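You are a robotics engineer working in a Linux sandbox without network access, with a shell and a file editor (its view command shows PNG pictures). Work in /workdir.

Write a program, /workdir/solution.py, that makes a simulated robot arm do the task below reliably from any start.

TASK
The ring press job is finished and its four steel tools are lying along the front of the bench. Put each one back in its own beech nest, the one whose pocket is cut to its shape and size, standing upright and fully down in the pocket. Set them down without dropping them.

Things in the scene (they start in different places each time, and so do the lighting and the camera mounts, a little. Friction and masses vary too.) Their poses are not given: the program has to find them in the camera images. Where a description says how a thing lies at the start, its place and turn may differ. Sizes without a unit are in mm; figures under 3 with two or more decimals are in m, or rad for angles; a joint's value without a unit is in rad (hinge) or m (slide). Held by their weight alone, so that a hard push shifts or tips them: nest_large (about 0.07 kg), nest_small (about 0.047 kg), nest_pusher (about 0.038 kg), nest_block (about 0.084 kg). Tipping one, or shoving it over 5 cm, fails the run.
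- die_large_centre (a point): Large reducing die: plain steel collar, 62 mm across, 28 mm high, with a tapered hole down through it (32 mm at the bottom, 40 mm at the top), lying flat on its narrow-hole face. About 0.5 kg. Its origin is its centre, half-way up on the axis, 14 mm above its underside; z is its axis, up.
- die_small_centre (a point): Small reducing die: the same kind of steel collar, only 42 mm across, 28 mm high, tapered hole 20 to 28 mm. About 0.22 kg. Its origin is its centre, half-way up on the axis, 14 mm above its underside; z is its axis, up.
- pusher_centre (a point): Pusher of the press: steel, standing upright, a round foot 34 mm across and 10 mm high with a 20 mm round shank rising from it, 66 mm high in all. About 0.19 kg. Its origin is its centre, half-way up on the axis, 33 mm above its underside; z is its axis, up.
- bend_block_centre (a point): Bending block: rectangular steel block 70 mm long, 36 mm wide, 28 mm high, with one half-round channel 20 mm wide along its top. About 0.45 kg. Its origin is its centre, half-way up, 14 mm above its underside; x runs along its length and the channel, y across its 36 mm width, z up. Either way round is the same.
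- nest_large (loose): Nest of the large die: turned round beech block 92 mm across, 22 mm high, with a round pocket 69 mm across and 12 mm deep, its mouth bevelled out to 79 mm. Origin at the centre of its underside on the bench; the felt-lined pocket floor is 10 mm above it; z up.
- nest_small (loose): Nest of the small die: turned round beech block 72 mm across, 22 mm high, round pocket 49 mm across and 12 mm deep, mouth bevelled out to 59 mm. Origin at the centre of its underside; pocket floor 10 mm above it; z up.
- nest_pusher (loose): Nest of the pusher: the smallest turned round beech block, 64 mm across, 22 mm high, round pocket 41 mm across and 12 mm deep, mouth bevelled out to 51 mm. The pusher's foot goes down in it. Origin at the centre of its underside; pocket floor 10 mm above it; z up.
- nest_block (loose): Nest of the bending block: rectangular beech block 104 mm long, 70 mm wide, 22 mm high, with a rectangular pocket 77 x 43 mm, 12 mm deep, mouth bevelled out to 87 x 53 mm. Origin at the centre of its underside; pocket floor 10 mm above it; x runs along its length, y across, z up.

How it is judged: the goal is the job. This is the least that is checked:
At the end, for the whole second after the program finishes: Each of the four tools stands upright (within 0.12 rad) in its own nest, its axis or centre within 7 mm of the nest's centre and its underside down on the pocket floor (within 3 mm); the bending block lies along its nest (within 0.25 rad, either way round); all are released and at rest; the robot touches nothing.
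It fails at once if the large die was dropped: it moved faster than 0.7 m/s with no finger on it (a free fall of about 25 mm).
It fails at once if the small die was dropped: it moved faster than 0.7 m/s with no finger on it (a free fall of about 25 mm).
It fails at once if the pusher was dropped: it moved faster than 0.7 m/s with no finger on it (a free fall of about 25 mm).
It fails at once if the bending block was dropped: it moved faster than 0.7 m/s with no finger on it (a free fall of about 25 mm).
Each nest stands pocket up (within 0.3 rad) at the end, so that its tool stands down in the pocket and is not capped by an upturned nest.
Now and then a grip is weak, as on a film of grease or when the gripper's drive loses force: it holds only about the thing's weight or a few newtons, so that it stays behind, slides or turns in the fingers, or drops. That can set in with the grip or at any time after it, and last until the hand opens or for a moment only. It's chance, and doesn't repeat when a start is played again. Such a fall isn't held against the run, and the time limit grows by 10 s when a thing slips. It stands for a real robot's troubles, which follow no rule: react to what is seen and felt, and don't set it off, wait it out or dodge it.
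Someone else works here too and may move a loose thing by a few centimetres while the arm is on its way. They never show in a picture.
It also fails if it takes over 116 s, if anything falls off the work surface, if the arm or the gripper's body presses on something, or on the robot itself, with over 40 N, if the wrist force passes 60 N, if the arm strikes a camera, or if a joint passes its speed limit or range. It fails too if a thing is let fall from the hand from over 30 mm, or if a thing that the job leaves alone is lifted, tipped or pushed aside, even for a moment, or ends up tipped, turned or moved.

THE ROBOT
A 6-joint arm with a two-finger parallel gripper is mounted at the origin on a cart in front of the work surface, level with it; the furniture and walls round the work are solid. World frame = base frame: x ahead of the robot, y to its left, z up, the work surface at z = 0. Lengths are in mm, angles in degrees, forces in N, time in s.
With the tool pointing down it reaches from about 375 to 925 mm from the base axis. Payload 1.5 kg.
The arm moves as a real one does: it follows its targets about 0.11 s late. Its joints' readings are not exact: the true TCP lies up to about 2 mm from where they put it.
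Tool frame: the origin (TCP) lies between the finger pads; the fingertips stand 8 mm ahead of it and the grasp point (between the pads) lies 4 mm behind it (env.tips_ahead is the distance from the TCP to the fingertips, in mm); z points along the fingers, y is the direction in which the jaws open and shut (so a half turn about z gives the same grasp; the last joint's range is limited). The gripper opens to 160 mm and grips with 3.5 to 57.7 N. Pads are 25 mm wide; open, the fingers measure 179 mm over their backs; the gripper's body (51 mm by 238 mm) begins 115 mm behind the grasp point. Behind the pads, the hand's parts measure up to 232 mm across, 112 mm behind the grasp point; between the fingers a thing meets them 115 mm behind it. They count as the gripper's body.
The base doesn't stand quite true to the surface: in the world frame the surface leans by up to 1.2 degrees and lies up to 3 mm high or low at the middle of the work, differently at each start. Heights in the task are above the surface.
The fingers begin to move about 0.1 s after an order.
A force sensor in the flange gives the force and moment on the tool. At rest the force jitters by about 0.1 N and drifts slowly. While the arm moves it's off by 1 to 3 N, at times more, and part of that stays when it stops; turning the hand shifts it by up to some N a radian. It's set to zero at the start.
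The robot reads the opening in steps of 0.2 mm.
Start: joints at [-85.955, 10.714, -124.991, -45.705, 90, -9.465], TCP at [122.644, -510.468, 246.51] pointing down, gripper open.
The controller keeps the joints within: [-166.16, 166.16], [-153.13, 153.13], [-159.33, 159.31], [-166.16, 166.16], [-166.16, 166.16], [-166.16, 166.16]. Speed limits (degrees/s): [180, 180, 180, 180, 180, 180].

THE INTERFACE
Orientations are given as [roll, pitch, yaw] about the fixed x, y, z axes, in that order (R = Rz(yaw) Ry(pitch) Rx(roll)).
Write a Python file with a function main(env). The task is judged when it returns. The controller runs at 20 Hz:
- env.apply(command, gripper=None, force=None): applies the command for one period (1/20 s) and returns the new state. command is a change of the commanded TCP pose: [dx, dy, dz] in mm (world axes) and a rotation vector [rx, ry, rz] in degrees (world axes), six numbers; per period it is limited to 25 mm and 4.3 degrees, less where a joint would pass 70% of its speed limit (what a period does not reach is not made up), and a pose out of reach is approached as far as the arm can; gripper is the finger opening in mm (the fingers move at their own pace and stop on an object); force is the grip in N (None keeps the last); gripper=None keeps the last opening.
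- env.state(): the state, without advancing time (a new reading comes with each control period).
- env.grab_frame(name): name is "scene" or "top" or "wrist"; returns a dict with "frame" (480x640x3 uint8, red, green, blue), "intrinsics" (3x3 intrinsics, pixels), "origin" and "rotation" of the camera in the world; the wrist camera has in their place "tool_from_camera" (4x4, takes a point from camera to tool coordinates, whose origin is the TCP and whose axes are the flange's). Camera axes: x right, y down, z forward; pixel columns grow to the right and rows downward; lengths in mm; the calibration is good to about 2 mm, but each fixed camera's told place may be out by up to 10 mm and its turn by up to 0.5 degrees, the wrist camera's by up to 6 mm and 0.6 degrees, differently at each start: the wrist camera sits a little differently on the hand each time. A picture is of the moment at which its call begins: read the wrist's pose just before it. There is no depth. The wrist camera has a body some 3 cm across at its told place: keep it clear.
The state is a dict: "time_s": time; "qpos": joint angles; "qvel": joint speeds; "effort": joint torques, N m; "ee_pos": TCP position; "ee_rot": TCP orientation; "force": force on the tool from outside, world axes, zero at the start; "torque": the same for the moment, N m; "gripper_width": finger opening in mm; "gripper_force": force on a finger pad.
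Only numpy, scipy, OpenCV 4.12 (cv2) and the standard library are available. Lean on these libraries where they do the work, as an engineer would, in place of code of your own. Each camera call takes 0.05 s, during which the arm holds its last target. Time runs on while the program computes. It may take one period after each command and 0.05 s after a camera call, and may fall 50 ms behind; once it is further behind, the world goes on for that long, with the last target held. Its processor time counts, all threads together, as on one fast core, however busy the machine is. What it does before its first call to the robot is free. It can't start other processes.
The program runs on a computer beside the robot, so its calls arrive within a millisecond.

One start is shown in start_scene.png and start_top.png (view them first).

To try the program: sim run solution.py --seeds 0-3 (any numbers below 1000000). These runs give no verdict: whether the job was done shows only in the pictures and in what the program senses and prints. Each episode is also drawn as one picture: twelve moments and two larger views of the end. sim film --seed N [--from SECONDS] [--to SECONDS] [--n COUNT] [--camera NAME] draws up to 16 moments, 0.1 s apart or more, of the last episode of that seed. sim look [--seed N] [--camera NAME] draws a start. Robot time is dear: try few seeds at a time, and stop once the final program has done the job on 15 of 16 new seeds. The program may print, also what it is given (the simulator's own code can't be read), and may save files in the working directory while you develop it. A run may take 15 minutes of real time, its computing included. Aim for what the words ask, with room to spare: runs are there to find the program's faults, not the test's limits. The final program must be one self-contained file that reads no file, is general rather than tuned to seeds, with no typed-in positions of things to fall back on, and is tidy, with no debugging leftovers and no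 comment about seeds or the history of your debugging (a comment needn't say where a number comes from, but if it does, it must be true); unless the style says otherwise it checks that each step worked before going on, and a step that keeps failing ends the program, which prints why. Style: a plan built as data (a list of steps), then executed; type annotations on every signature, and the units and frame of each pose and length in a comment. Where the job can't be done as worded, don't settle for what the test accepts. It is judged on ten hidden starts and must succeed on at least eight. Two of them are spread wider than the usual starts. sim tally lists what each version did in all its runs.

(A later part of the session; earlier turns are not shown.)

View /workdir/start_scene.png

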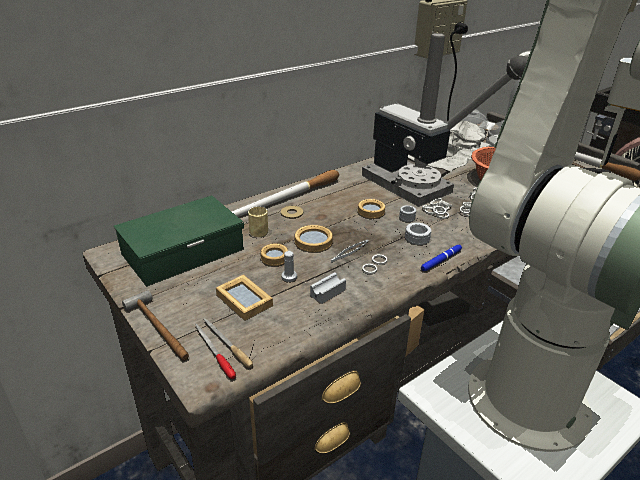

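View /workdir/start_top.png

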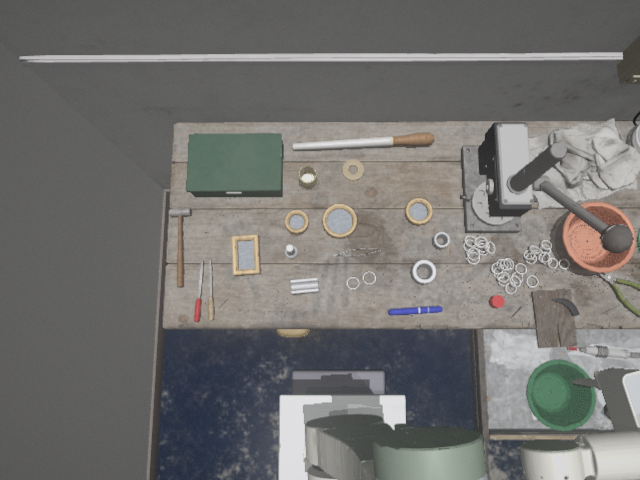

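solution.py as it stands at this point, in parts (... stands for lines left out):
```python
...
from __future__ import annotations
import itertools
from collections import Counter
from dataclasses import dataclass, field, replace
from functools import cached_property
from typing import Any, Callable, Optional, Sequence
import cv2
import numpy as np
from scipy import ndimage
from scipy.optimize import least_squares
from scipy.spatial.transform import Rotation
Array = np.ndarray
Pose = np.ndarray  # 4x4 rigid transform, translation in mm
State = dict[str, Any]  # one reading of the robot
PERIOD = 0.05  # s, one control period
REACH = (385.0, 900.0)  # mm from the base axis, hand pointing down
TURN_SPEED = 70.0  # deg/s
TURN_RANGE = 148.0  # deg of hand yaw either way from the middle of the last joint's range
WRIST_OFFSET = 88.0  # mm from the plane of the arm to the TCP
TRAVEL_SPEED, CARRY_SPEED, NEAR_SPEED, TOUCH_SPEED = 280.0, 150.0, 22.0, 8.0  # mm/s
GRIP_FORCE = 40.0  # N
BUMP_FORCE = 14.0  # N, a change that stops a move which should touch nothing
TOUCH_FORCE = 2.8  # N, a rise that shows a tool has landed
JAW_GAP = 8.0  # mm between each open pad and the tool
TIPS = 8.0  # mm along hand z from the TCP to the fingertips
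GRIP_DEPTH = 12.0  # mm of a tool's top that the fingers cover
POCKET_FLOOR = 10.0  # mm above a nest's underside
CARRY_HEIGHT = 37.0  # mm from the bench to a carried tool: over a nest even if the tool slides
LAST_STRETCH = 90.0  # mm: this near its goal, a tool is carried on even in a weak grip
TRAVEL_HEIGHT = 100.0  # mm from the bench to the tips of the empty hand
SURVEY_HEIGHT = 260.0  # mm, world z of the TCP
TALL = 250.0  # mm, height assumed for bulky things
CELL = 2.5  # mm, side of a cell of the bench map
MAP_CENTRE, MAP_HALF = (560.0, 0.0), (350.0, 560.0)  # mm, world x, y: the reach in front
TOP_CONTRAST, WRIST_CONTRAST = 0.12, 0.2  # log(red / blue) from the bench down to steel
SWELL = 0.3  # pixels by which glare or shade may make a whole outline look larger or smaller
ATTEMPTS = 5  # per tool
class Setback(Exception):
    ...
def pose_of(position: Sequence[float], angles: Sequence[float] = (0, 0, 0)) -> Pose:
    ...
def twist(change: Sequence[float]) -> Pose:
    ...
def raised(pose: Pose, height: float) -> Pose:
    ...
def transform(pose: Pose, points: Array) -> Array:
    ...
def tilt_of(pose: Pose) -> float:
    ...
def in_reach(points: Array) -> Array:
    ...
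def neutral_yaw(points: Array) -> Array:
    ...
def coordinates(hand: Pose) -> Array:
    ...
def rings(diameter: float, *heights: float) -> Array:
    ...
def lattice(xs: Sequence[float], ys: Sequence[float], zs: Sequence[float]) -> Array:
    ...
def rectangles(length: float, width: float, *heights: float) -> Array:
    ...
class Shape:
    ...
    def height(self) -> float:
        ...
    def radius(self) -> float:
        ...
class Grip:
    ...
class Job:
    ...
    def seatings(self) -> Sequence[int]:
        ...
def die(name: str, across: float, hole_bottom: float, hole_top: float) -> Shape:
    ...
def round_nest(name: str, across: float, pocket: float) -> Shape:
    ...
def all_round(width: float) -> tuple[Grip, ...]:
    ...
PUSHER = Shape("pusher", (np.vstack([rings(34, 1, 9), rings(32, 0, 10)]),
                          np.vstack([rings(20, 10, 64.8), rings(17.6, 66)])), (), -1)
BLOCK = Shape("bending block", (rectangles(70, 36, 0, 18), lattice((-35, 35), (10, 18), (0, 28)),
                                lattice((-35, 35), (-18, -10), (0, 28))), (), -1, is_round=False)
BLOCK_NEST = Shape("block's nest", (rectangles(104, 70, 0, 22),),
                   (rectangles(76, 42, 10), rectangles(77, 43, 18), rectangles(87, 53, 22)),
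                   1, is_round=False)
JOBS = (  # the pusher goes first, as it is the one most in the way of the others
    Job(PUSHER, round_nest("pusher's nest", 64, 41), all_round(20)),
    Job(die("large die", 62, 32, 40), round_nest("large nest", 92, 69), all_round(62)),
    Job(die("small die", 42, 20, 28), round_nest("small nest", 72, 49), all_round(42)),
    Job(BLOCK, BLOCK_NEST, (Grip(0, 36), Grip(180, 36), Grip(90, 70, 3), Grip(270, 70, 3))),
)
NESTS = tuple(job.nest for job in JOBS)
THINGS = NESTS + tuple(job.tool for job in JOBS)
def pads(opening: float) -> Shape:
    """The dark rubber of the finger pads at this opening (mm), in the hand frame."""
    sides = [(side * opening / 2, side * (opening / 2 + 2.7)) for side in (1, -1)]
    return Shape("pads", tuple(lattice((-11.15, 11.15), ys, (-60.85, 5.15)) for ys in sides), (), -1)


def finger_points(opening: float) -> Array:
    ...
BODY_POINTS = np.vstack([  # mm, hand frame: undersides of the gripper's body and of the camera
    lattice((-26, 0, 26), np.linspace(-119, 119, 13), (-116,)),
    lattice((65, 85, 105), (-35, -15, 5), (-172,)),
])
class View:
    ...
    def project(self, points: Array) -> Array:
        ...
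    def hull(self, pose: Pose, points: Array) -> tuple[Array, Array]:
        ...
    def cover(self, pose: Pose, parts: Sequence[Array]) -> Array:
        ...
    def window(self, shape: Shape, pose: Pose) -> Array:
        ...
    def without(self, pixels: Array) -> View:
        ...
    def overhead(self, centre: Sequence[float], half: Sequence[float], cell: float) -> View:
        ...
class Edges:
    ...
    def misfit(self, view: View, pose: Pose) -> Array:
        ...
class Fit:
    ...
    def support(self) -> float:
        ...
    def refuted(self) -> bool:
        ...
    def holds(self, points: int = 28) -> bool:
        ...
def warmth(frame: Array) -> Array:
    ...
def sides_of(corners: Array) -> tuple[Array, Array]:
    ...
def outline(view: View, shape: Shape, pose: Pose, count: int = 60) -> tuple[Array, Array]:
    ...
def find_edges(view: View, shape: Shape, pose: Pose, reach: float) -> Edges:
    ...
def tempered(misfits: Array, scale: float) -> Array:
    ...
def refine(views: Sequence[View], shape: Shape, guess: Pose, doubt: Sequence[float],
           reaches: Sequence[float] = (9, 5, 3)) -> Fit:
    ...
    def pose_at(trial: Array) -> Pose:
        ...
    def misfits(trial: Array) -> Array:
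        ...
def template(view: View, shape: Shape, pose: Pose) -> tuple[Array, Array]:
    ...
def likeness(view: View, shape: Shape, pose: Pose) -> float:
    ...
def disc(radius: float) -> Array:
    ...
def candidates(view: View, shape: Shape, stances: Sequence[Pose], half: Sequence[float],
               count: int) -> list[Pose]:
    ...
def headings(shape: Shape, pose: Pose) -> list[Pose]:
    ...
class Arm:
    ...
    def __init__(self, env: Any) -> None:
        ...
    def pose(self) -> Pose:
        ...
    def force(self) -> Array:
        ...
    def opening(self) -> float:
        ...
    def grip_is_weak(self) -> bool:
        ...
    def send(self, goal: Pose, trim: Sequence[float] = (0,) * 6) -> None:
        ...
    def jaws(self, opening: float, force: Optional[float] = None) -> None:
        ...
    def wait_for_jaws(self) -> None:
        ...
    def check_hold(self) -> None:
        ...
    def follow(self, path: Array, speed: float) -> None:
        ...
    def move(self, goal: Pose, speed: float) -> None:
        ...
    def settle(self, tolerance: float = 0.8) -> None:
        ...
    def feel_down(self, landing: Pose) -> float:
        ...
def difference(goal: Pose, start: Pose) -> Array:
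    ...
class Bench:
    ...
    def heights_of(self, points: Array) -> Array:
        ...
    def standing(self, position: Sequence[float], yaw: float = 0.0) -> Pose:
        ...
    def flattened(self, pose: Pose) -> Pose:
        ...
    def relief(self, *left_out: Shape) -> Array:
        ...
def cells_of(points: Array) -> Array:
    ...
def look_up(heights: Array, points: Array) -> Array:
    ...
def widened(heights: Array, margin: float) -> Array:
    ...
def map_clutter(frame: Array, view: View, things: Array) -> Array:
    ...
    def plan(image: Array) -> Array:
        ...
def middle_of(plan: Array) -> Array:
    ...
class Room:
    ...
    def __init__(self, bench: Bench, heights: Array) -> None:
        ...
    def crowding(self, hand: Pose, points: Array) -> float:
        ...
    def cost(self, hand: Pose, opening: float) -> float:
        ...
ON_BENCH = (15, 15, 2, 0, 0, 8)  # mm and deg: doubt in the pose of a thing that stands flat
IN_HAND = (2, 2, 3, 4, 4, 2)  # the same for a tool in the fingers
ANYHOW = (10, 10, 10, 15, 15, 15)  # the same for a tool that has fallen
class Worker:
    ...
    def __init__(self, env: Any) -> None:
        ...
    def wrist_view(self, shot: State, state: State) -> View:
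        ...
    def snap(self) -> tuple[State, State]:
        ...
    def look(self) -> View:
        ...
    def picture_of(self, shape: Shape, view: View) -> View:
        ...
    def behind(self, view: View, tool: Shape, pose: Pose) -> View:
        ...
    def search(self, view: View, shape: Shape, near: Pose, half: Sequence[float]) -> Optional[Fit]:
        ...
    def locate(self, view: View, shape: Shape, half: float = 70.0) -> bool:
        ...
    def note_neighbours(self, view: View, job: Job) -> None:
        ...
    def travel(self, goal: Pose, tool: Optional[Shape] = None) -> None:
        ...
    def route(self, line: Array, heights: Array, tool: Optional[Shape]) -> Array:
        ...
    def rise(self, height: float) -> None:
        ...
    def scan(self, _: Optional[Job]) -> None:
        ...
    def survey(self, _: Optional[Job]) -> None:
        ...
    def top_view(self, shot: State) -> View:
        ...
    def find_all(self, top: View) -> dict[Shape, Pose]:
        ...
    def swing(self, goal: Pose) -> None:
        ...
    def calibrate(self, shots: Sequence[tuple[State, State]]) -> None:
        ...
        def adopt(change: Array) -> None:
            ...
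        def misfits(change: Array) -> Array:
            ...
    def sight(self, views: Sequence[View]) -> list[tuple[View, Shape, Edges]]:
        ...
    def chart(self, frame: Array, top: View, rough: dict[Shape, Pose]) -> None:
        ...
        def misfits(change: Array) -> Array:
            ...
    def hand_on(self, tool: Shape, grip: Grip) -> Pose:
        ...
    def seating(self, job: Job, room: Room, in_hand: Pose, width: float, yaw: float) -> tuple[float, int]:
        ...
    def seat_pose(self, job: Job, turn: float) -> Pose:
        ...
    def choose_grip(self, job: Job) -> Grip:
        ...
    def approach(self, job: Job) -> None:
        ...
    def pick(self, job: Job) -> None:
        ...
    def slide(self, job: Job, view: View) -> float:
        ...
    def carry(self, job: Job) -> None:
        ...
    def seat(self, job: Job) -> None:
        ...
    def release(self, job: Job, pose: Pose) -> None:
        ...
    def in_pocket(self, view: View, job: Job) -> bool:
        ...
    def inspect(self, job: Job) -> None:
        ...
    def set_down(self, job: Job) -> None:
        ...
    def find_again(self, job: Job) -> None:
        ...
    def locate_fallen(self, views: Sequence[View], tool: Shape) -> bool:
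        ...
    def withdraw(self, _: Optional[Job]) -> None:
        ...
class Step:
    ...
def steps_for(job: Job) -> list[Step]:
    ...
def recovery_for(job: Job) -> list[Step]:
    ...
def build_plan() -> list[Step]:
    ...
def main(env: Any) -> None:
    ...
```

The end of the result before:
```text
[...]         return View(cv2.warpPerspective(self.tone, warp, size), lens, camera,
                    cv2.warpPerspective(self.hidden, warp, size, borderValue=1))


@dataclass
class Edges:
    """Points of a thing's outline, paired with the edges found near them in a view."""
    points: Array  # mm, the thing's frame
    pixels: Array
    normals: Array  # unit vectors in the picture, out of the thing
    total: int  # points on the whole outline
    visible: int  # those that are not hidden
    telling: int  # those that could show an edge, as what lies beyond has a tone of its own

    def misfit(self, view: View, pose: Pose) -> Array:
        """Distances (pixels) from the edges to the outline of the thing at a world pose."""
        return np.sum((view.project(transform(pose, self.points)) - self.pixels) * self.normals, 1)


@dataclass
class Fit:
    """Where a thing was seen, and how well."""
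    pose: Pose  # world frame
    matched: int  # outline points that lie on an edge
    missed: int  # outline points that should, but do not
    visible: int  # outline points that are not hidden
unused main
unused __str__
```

```bash
cd /workdir; python3 - <<'E'
exec(open('dev/ed.py').read())
rep('"""The dark rubber of the finger pads at this opening (mm), in the hand frame."""','"""The dark rubber of the pads at this opening (mm), in the hand frame; sizes were measured."""')
save()
E
cat > dev/inj.py <<'E'

_main=main
def main(env):
    ws=[]; oi=Worker.__init__
    def init(s,e): oi(s,e); ws.append(s)
    Worker.__init__=init
    cur=[None]; oc=Worker.carry
    def carry(s,job):
        cur[0]=job
        try: oc(s,job)
        finally: cur[0]=None
    Worker.carry=carry
    ol=Eyes.locate_leaning
    def ll(s,v,t):
        r=ol(s,v,t); print('leaning',r,Rotation.from_matrix(s.bench.poses[t][:3,:3]).as_euler('xyz',degrees=True).round(),s.bench.poses[t][:3,3].round()); return r
    Eyes.locate_leaning=ll
    DROPS={'pusher':140,'large die':76,'small die':38,'bending block':150}; st={'n':0}
    keep=Arm.grip_is_weak; Arm.grip_is_weak=property(lambda s: keep.fget(s) and not st['n'])
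    class P:
        state=staticmethod(env.state); grab_frame=staticmethod(env.grab_frame)
        def apply(s,c,gripper=None,force=None):
            job=cur[0]
            if st['n']:
                st['n']-=1
                if st['n']==6: gripper=0
            elif job and job.tool.name in DROPS and np.linalg.norm(ws[0].bench.poses[job.nest][:2,3]-ws[0].arm.target[:2,3])<DROPS[job.tool.name]:
                del DROPS[job.tool.name]; print('inject',job.tool.name,round(env.state()['time_s'],1))
                if job.tool is PUSHER: force=8; gripper=0
                else: gripper=ws[0].arm.opening+4; st['n']=9
            return env.apply(c,gripper=gripper,force=force)
    _main(P())
E
cat solution.py dev/inj.py > dev/trial.py; sim run dev/trial.py --seeds 100
```

```text
seed 100: ran (86.54 s, 2.19 s of it while the program computed)
  peaks (forces smoothed over 0.04 s; joint_speed as a share of its limit): {'wrist_N': 6.84, 'joint_speed': 0.35}
  printed:
    inject pusher 12.8
    Trying again after carry (pusher): the grip has gone weak.
    The pusher is in its nest, 0.6 mm off centre.
    inject large die 35.8
    Trying again after carry (large die): it slipped out of the fingers.
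    leaning True [-21.  -8.   1.] [692.   0.  10.]
    The large die is in its nest, 1.4 mm off centre.
    inject small die 61.0
    Trying again after carry (small die): it slipped out of the fingers.
    The small die is in its nest, 1.8 mm off centre.
    inject bending block 71.3
    Trying again after carry (bending block): it slipped out of the fingers.
    The bending block is in its nest, 0.5 mm off centre.
    All four tools are in their nests.
seed 100 drawn, picture: /workdir/pics/film_21_100.png
1 run
```

```bash
cd /workdir; sim run solution.py --seeds 5000-5007
```

```text
seed 5000: ran (56.98 s, 1.43 s of it while the program computed)
  peaks (forces smoothed over 0.04 s; joint_speed as a share of its limit): {'wrist_N': 6.35, 'joint_speed': 0.37}; upsets: ['die_large was moved 32 mm at 4.2 s']
  printed:
    The pusher is in its nest, 0.3 mm off centre.
    The large die is in its nest, 1.2 mm off centre.
    The small die is in its nest, 1.3 mm off centre.
    The bending block is in its nest, 0.4 mm off centre.
    All four tools are in their nests.
seed 5001: ran (58.31 s, 1.46 s of it while the program computed)
  peaks (forces smoothed over 0.04 s; joint_speed as a share of its limit): {'wrist_N': 6.34, 'joint_speed': 0.38}
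  printed:
    The pusher is in its nest, 1.3 mm off centre.
    The large die is in its nest, 1.1 mm off centre.
    The small die is in its nest, 0.3 mm off centre.
    The bending block is in its nest, 0.5 mm off centre.
    All four tools are in their nests.
seed 5002: ran (59.42 s, 1.57 s of it while the program computed)
  peaks (forces smoothed over 0.04 s; joint_speed as a share of its limit): {'wrist_N': 6.5, 'joint_speed': 0.48}; upsets: ['die_large was moved 31 mm at 2.2 s']
  printed:
    The pusher is in its nest, 0.3 mm off centre.
    The large die is in its nest, 1.0 mm off centre.
    The small die is in its nest, 1.4 mm off centre.
    The bending block is in its nest, 0.6 mm off centre.
    All four tools are in their nests.
seed 5003: ran (61.47 s, 1.32 s of it while the program computed)
  peaks (forces smoothed over 0.04 s; joint_speed as a share of its limit): {'wrist_N': 5.57, 'joint_speed': 0.34}; upsets: ['die_large was moved 25 mm at 16.3 s']
  printed:
    The pusher is in its nest, 1.1 mm off centre.
    The large die is in its nest, 1.5 mm off centre.
    The small die is in its nest, 0.4 mm off centre.
    The bending block is in its nest, 0.3 mm off centre.
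    All four tools are in their nests.
seed 5004: ran (54.28 s, 1.43 s of it while the program computed)
  peaks (forces smoothed over 0.04 s; joint_speed as a share of its limit): {'wrist_N': 5.99, 'joint_speed': 0.46}
  printed:
    The pusher is in its nest, 1.0 mm off centre.
    The large die is in its nest, 1.5 mm off centre.
    The small die is in its nest, 1.0 mm off centre.
    The bending block is in its nest, 0.3 mm off centre.
    All four tools are in their nests.
seed 5005: ran (60.95 s, 1.45 s of it while the program computed)
  peaks (forces smoothed over 0.04 s; joint_speed as a share of its limit): {'wrist_N': 6.63, 'joint_speed': 0.52}
  printed:
    The pusher is in its nest, 1.3 mm off centre.
    The large die is in its nest, 0.4 mm off centre.
    The small die is in its nest, 1.4 mm off centre.
    The bending block is in its nest, 0.4 mm off centre.
    All four tools are in their nests.
seed 5006: ran (63.97 s, 1.37 s of it while the program computed)
  peaks (forces smoothed over 0.04 s; joint_speed as a share of its limit): {'wrist_N': 5.52, 'joint_speed': 0.36}
  printed:
    The pusher is in its nest, 0.2 mm off centre.
    The large die is in its nest, 1.4 mm off centre.
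    The small die is in its nest, 0.3 mm off centre.
    Trying again after pick (bending block): it slipped out of the fingers.
    The bending block is in its nest, 0.5 mm off centre.
    All four tools are in their nests.
seed 5007: ran (71.26 s, 1.46 s of it while the program computed)
  peaks (forces smoothed over 0.04 s; joint_speed as a share of its limit): {'wrist_N': 6.4, 'joint_speed': 0.37}
  printed:
    The pusher is in its nest, 0.2 mm off centre.
    Trying again after pick (large die): it slid or turned in the fingers.
    The large die is in its nest, 1.0 mm off centre.
    The small die is in its nest, 1.7 mm off centre.
    The bending block is in its nest, 0.6 mm off centre.
    All four tools are in their nests.
seed 5000 drawn, picture: /workdir/pics/film_29_5000.png
seed 5001 drawn, picture: /workdir/pics/film_29_5001.png
seed 5002 drawn, picture: /workdir/pics/film_29_5002.png
seed 5003 drawn, picture: /workdir/pics/film_29_5003.png
seed 5004 drawn, picture: /workdir/pics/film_29_5004.png
seed 5005 drawn, picture: /workdir/pics/film_29_5005.png
seed 5006 drawn, picture: /workdir/pics/film_29_5006.png
seed 5007 drawn, picture: /workdir/pics/film_29_5007.png
8 run
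```

```bash
cd /workdir; sim run solution.py --seeds 5008-5015; python3 -c "
import cv2,glob,numpy as np
for k,rng in enumerate((range(5000,5008),range(5008,5016))):
    c=[]
    for s in rng:
        im=cv2.imread(glob.glob(f'pics/film_*_{s}.png')[0])[675:]
        im=np.hstack([cv2.resize(im[:,:600],(400,300),interpolation=cv2.INTER_AREA),cv2.resize(im[110:320,740:1100],(514,300),interpolation=cv2.INTER_CUBIC)]);cv2.putText(im,str(s),(410,20),0,0.7,(0,255,255),2);c.append(im)
    cv2.imwrite(f'end{k}.png',np.vstack([np.hstack(c[i:i+2]) for i in range(0,8,2)]))
"
```

View /workdir/end0.png

View /workdir/end1.png

```text
seed 5008: ran (64.23 s, 1.58 s of it while the program computed)
  peaks (forces smoothed over 0.04 s; joint_speed as a share of its limit): {'wrist_N': 5.9, 'joint_speed': 0.32}
  printed:
    Trying again after pick (pusher): it slipped out of the fingers.
    The pusher is in its nest, 0.9 mm off centre.
    The large die is in its nest, 1.1 mm off centre.
    The small die is in its nest, 1.3 mm off centre.
    The bending block is in its nest, 1.0 mm off centre.
    All four tools are in their nests.
seed 5009: ran (62.32 s, 1.42 s of it while the program computed)
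  peaks (forces smoothed over 0.04 s; joint_speed as a share of its limit): {'wrist_N': 6.33, 'joint_speed': 0.39}; upsets: ['die_large was moved 29 mm at 19.4 s']
  printed:
    The pusher is in its nest, 0.7 mm off centre.
    The large die is in its nest, 1.3 mm off centre.
    The small die is in its nest, 0.2 mm off centre.
    The bending block is in its nest, 0.5 mm off centre.
    All four tools are in their nests.
seed 5010: ran (64.97 s, 1.57 s of it while the program computed)
  peaks (forces smoothed over 0.04 s; joint_speed as a share of its limit): {'wrist_N': 5.72, 'joint_speed': 0.3}; upsets: ['die_large was moved 34 mm at 7.5 s']
  printed:
    The pusher is in its nest, 0.8 mm off centre.
    The large die is in its nest, 1.3 mm off centre.
    The small die is in its nest, 1.5 mm off centre.
    Trying again after pick (bending block): it slipped out of the fingers.
    The bending block is in its nest, 0.8 mm off centre.
    All four tools are in their nests.
seed 5011: ran (75.01 s, 1.51 s of it while the program computed)
  peaks (forces smoothed over 0.04 s; joint_speed as a share of its limit): {'wrist_N': 6.54, 'joint_speed': 0.37}
  printed:
    The pusher is in its nest, 0.8 mm off centre.
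    The large die is in its nest, 0.2 mm off centre.
    Trying again after pick (small die): it slipped out of the fingers.
    Trying again after pick (small die): it slid or turned in the fingers.
    The small die is in its nest, 1.5 mm off centre.
    The bending block is in its nest, 0.6 mm off centre.
    All four tools are in their nests.
seed 5012: ran (63.66 s, 1.41 s of it while the program computed)
  peaks (forces smoothed over 0.04 s; joint_speed as a share of its limit): {'wrist_N': 5.29, 'joint_speed': 0.39}
  printed:
    The pusher is in its nest, 0.6 mm off centre.
    Trying again after pick (large die): it slipped out of the fingers.
    The large die is in its nest, 0.7 mm off centre.
    The small die is in its nest, 1.3 mm off centre.
    The bending block is in its nest, 0.4 mm off centre.
    All four tools are in their nests.
seed 5013: ran (57.78 s, 1.38 s of it while the program computed)
  peaks (forces smoothed over 0.04 s; joint_speed as a share of its limit): {'wrist_N': 5.85, 'joint_speed': 0.36}; upsets: ['die_large was moved 25 mm at 8.2 s']
  printed:
    The pusher is in its nest, 0.1 mm off centre.
    The large die is in its nest, 1.5 mm off centre.
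    The small die is in its nest, 1.3 mm off centre.
    The bending block is in its nest, 0.5 mm off centre.
    All four tools are in their nests.
seed 5014: ran (57.24 s, 1.29 s of it while the program computed)
  peaks (forces smoothed over 0.04 s; joint_speed as a share of its limit): {'wrist_N': 4.78, 'joint_speed': 0.34}
  printed:
    The pusher is in its nest, 0.6 mm off centre.
    The large die is in its nest, 0.4 mm off centre.
    The small die is in its nest, 1.8 mm off centre.
    The bending block is in its nest, 0.9 mm off centre.
    All four tools are in their nests.
seed 5015: ran (67.43 s, 1.62 s of it while the program computed)
  peaks (forces smoothed over 0.04 s; joint_speed as a share of its limit): {'wrist_N': 6.79, 'joint_speed': 0.31}; upsets: ['die_large was moved 31 mm at 8.3 s']
  printed:
    Trying again after pick (pusher): the grip has gone weak.
    The pusher is in its nest, 0.4 mm off centre.
    The large die is in its nest, 1.4 mm off centre.
    The small die is in its nest, 1.6 mm off centre.
    The bending block is in its nest, 0.5 mm off centre.
    All four tools are in their nests.
seed 5008 drawn, picture: /workdir/pics/film_37_5008.png
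seed 5009 drawn, picture: /workdir/pics/film_37_5009.png
seed 5010 drawn, picture: /workdir/pics/film_37_5010.png
seed 5011 drawn, picture: /workdir/pics/film_37_5011.png
seed 5012 drawn, picture: /workdir/pics/film_37_5012.png
seed 5013 drawn, picture: /workdir/pics/film_37_5013.png
seed 5014 drawn, picture: /workdir/pics/film_37_5014.png
seed 5015 drawn, picture: /workdir/pics/film_37_5015.png
8 run
```

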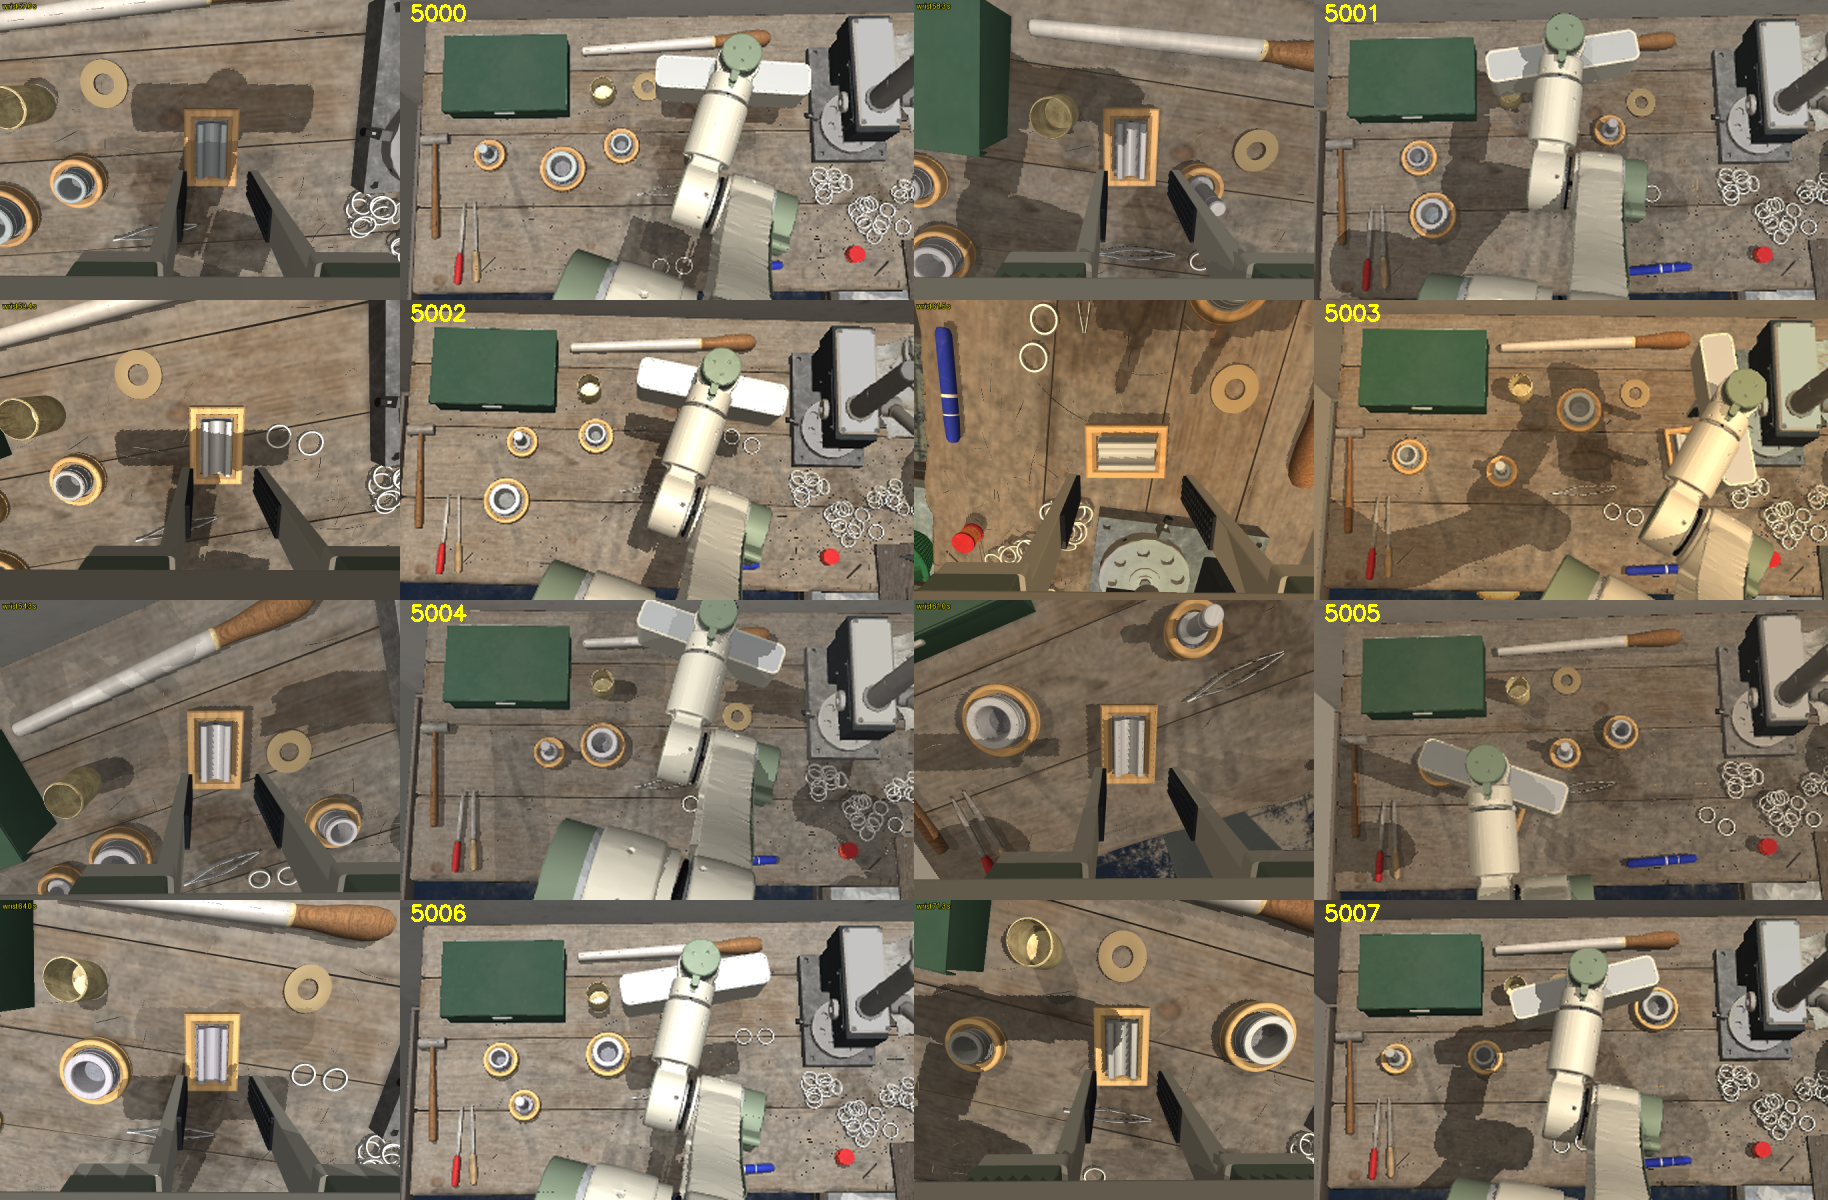

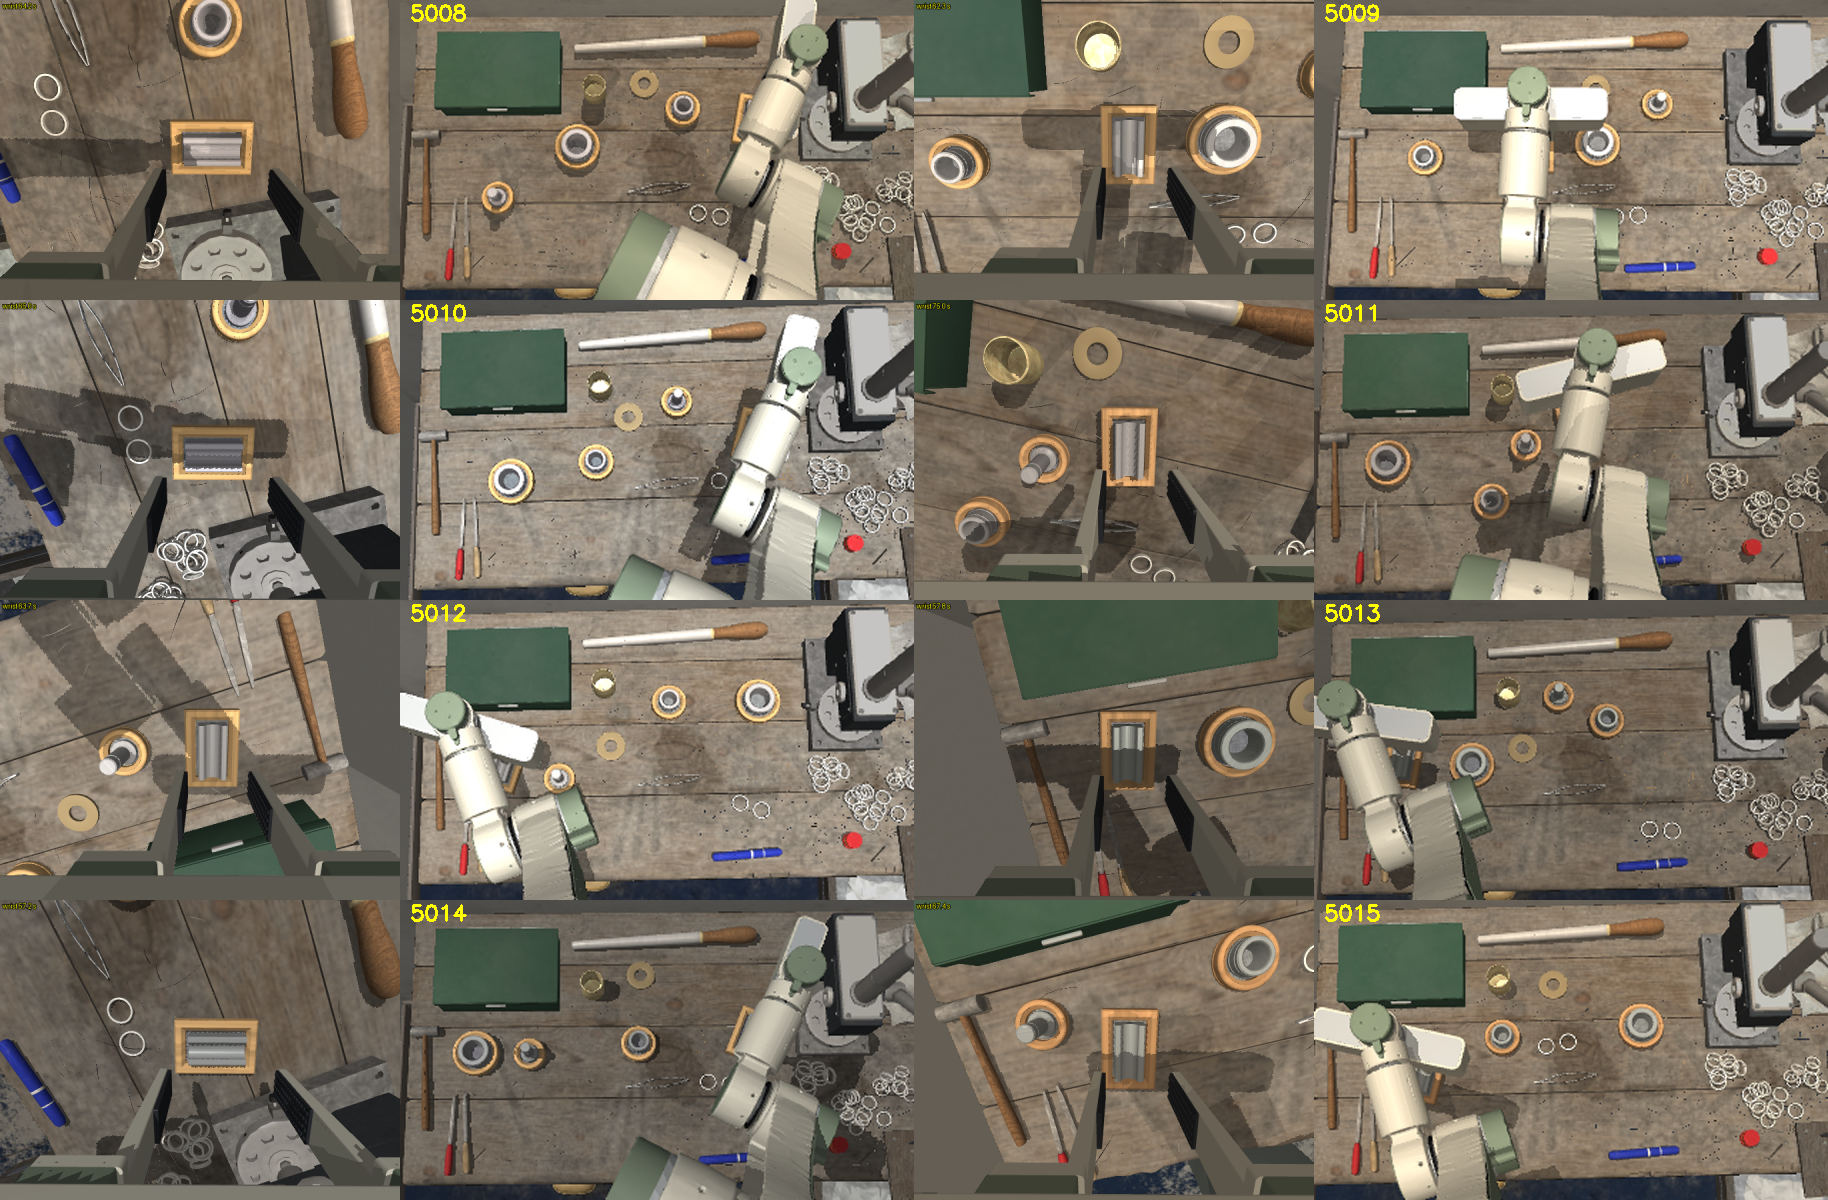

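```bash
cd /workdir; sim tally; rm -rf m.png m2.png end0.png end1.png __pycache__; grep -niE "seed|debug|open\(|pickle" solution.py; wc -l solution.py
```

```text
version 1, dev/probe0.py: 1 runs, on seeds 1; peak wrist force 0 N, highest fall 0 mm, largest shift of a thing to be left alone 0 mm
version 2, dev/probe1.py: 1 runs, on seeds 1; peak wrist force 2 N, highest fall 0 mm, largest shift of a thing to be left alone 0 mm
version 3, dev/trial.py: 1 runs, on seeds 1; peak wrist force 14 N, highest fall 0 mm, largest shift of a thing to be left alone 0 mm
version 4, dev/trial.py: 1 runs, on seeds 4; peak wrist force 8 N, highest fall 0 mm, largest shift of a thing to be left alone 0 mm
version 5, dev/trial.py: 6 runs, on seeds 20-25; peak wrist force 6 N, highest fall 0 mm, largest shift of a thing to be left alone 0 mm
version 6, dev/trial.py: 1 runs, on seeds 21; peak wrist force 6 N, highest fall 22 mm, largest shift of a thing to be left alone 0 mm
version 7, dev/trial.py: 8 runs, on seeds 100-107; peak wrist force 6 N, highest fall 0 mm, largest shift of a thing to be left alone 0 mm
version 8, dev/trial.py: 1 runs, on seeds 22; peak wrist force 10 N, highest fall 7 mm, largest shift of a thing to be left alone 0 mm
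version 9, dev/trial.py: 1 runs, on seeds 100; peak wrist force 7 N, highest fall 25 mm, largest shift of a thing to be left alone 0 mm
version 10, solution.py as it stands: 16 runs, on seeds 5000-5015; peak wrist force 7 N, highest fall 0 mm, largest shift of a thing to be left alone 0 mm
1325 solution.py
```

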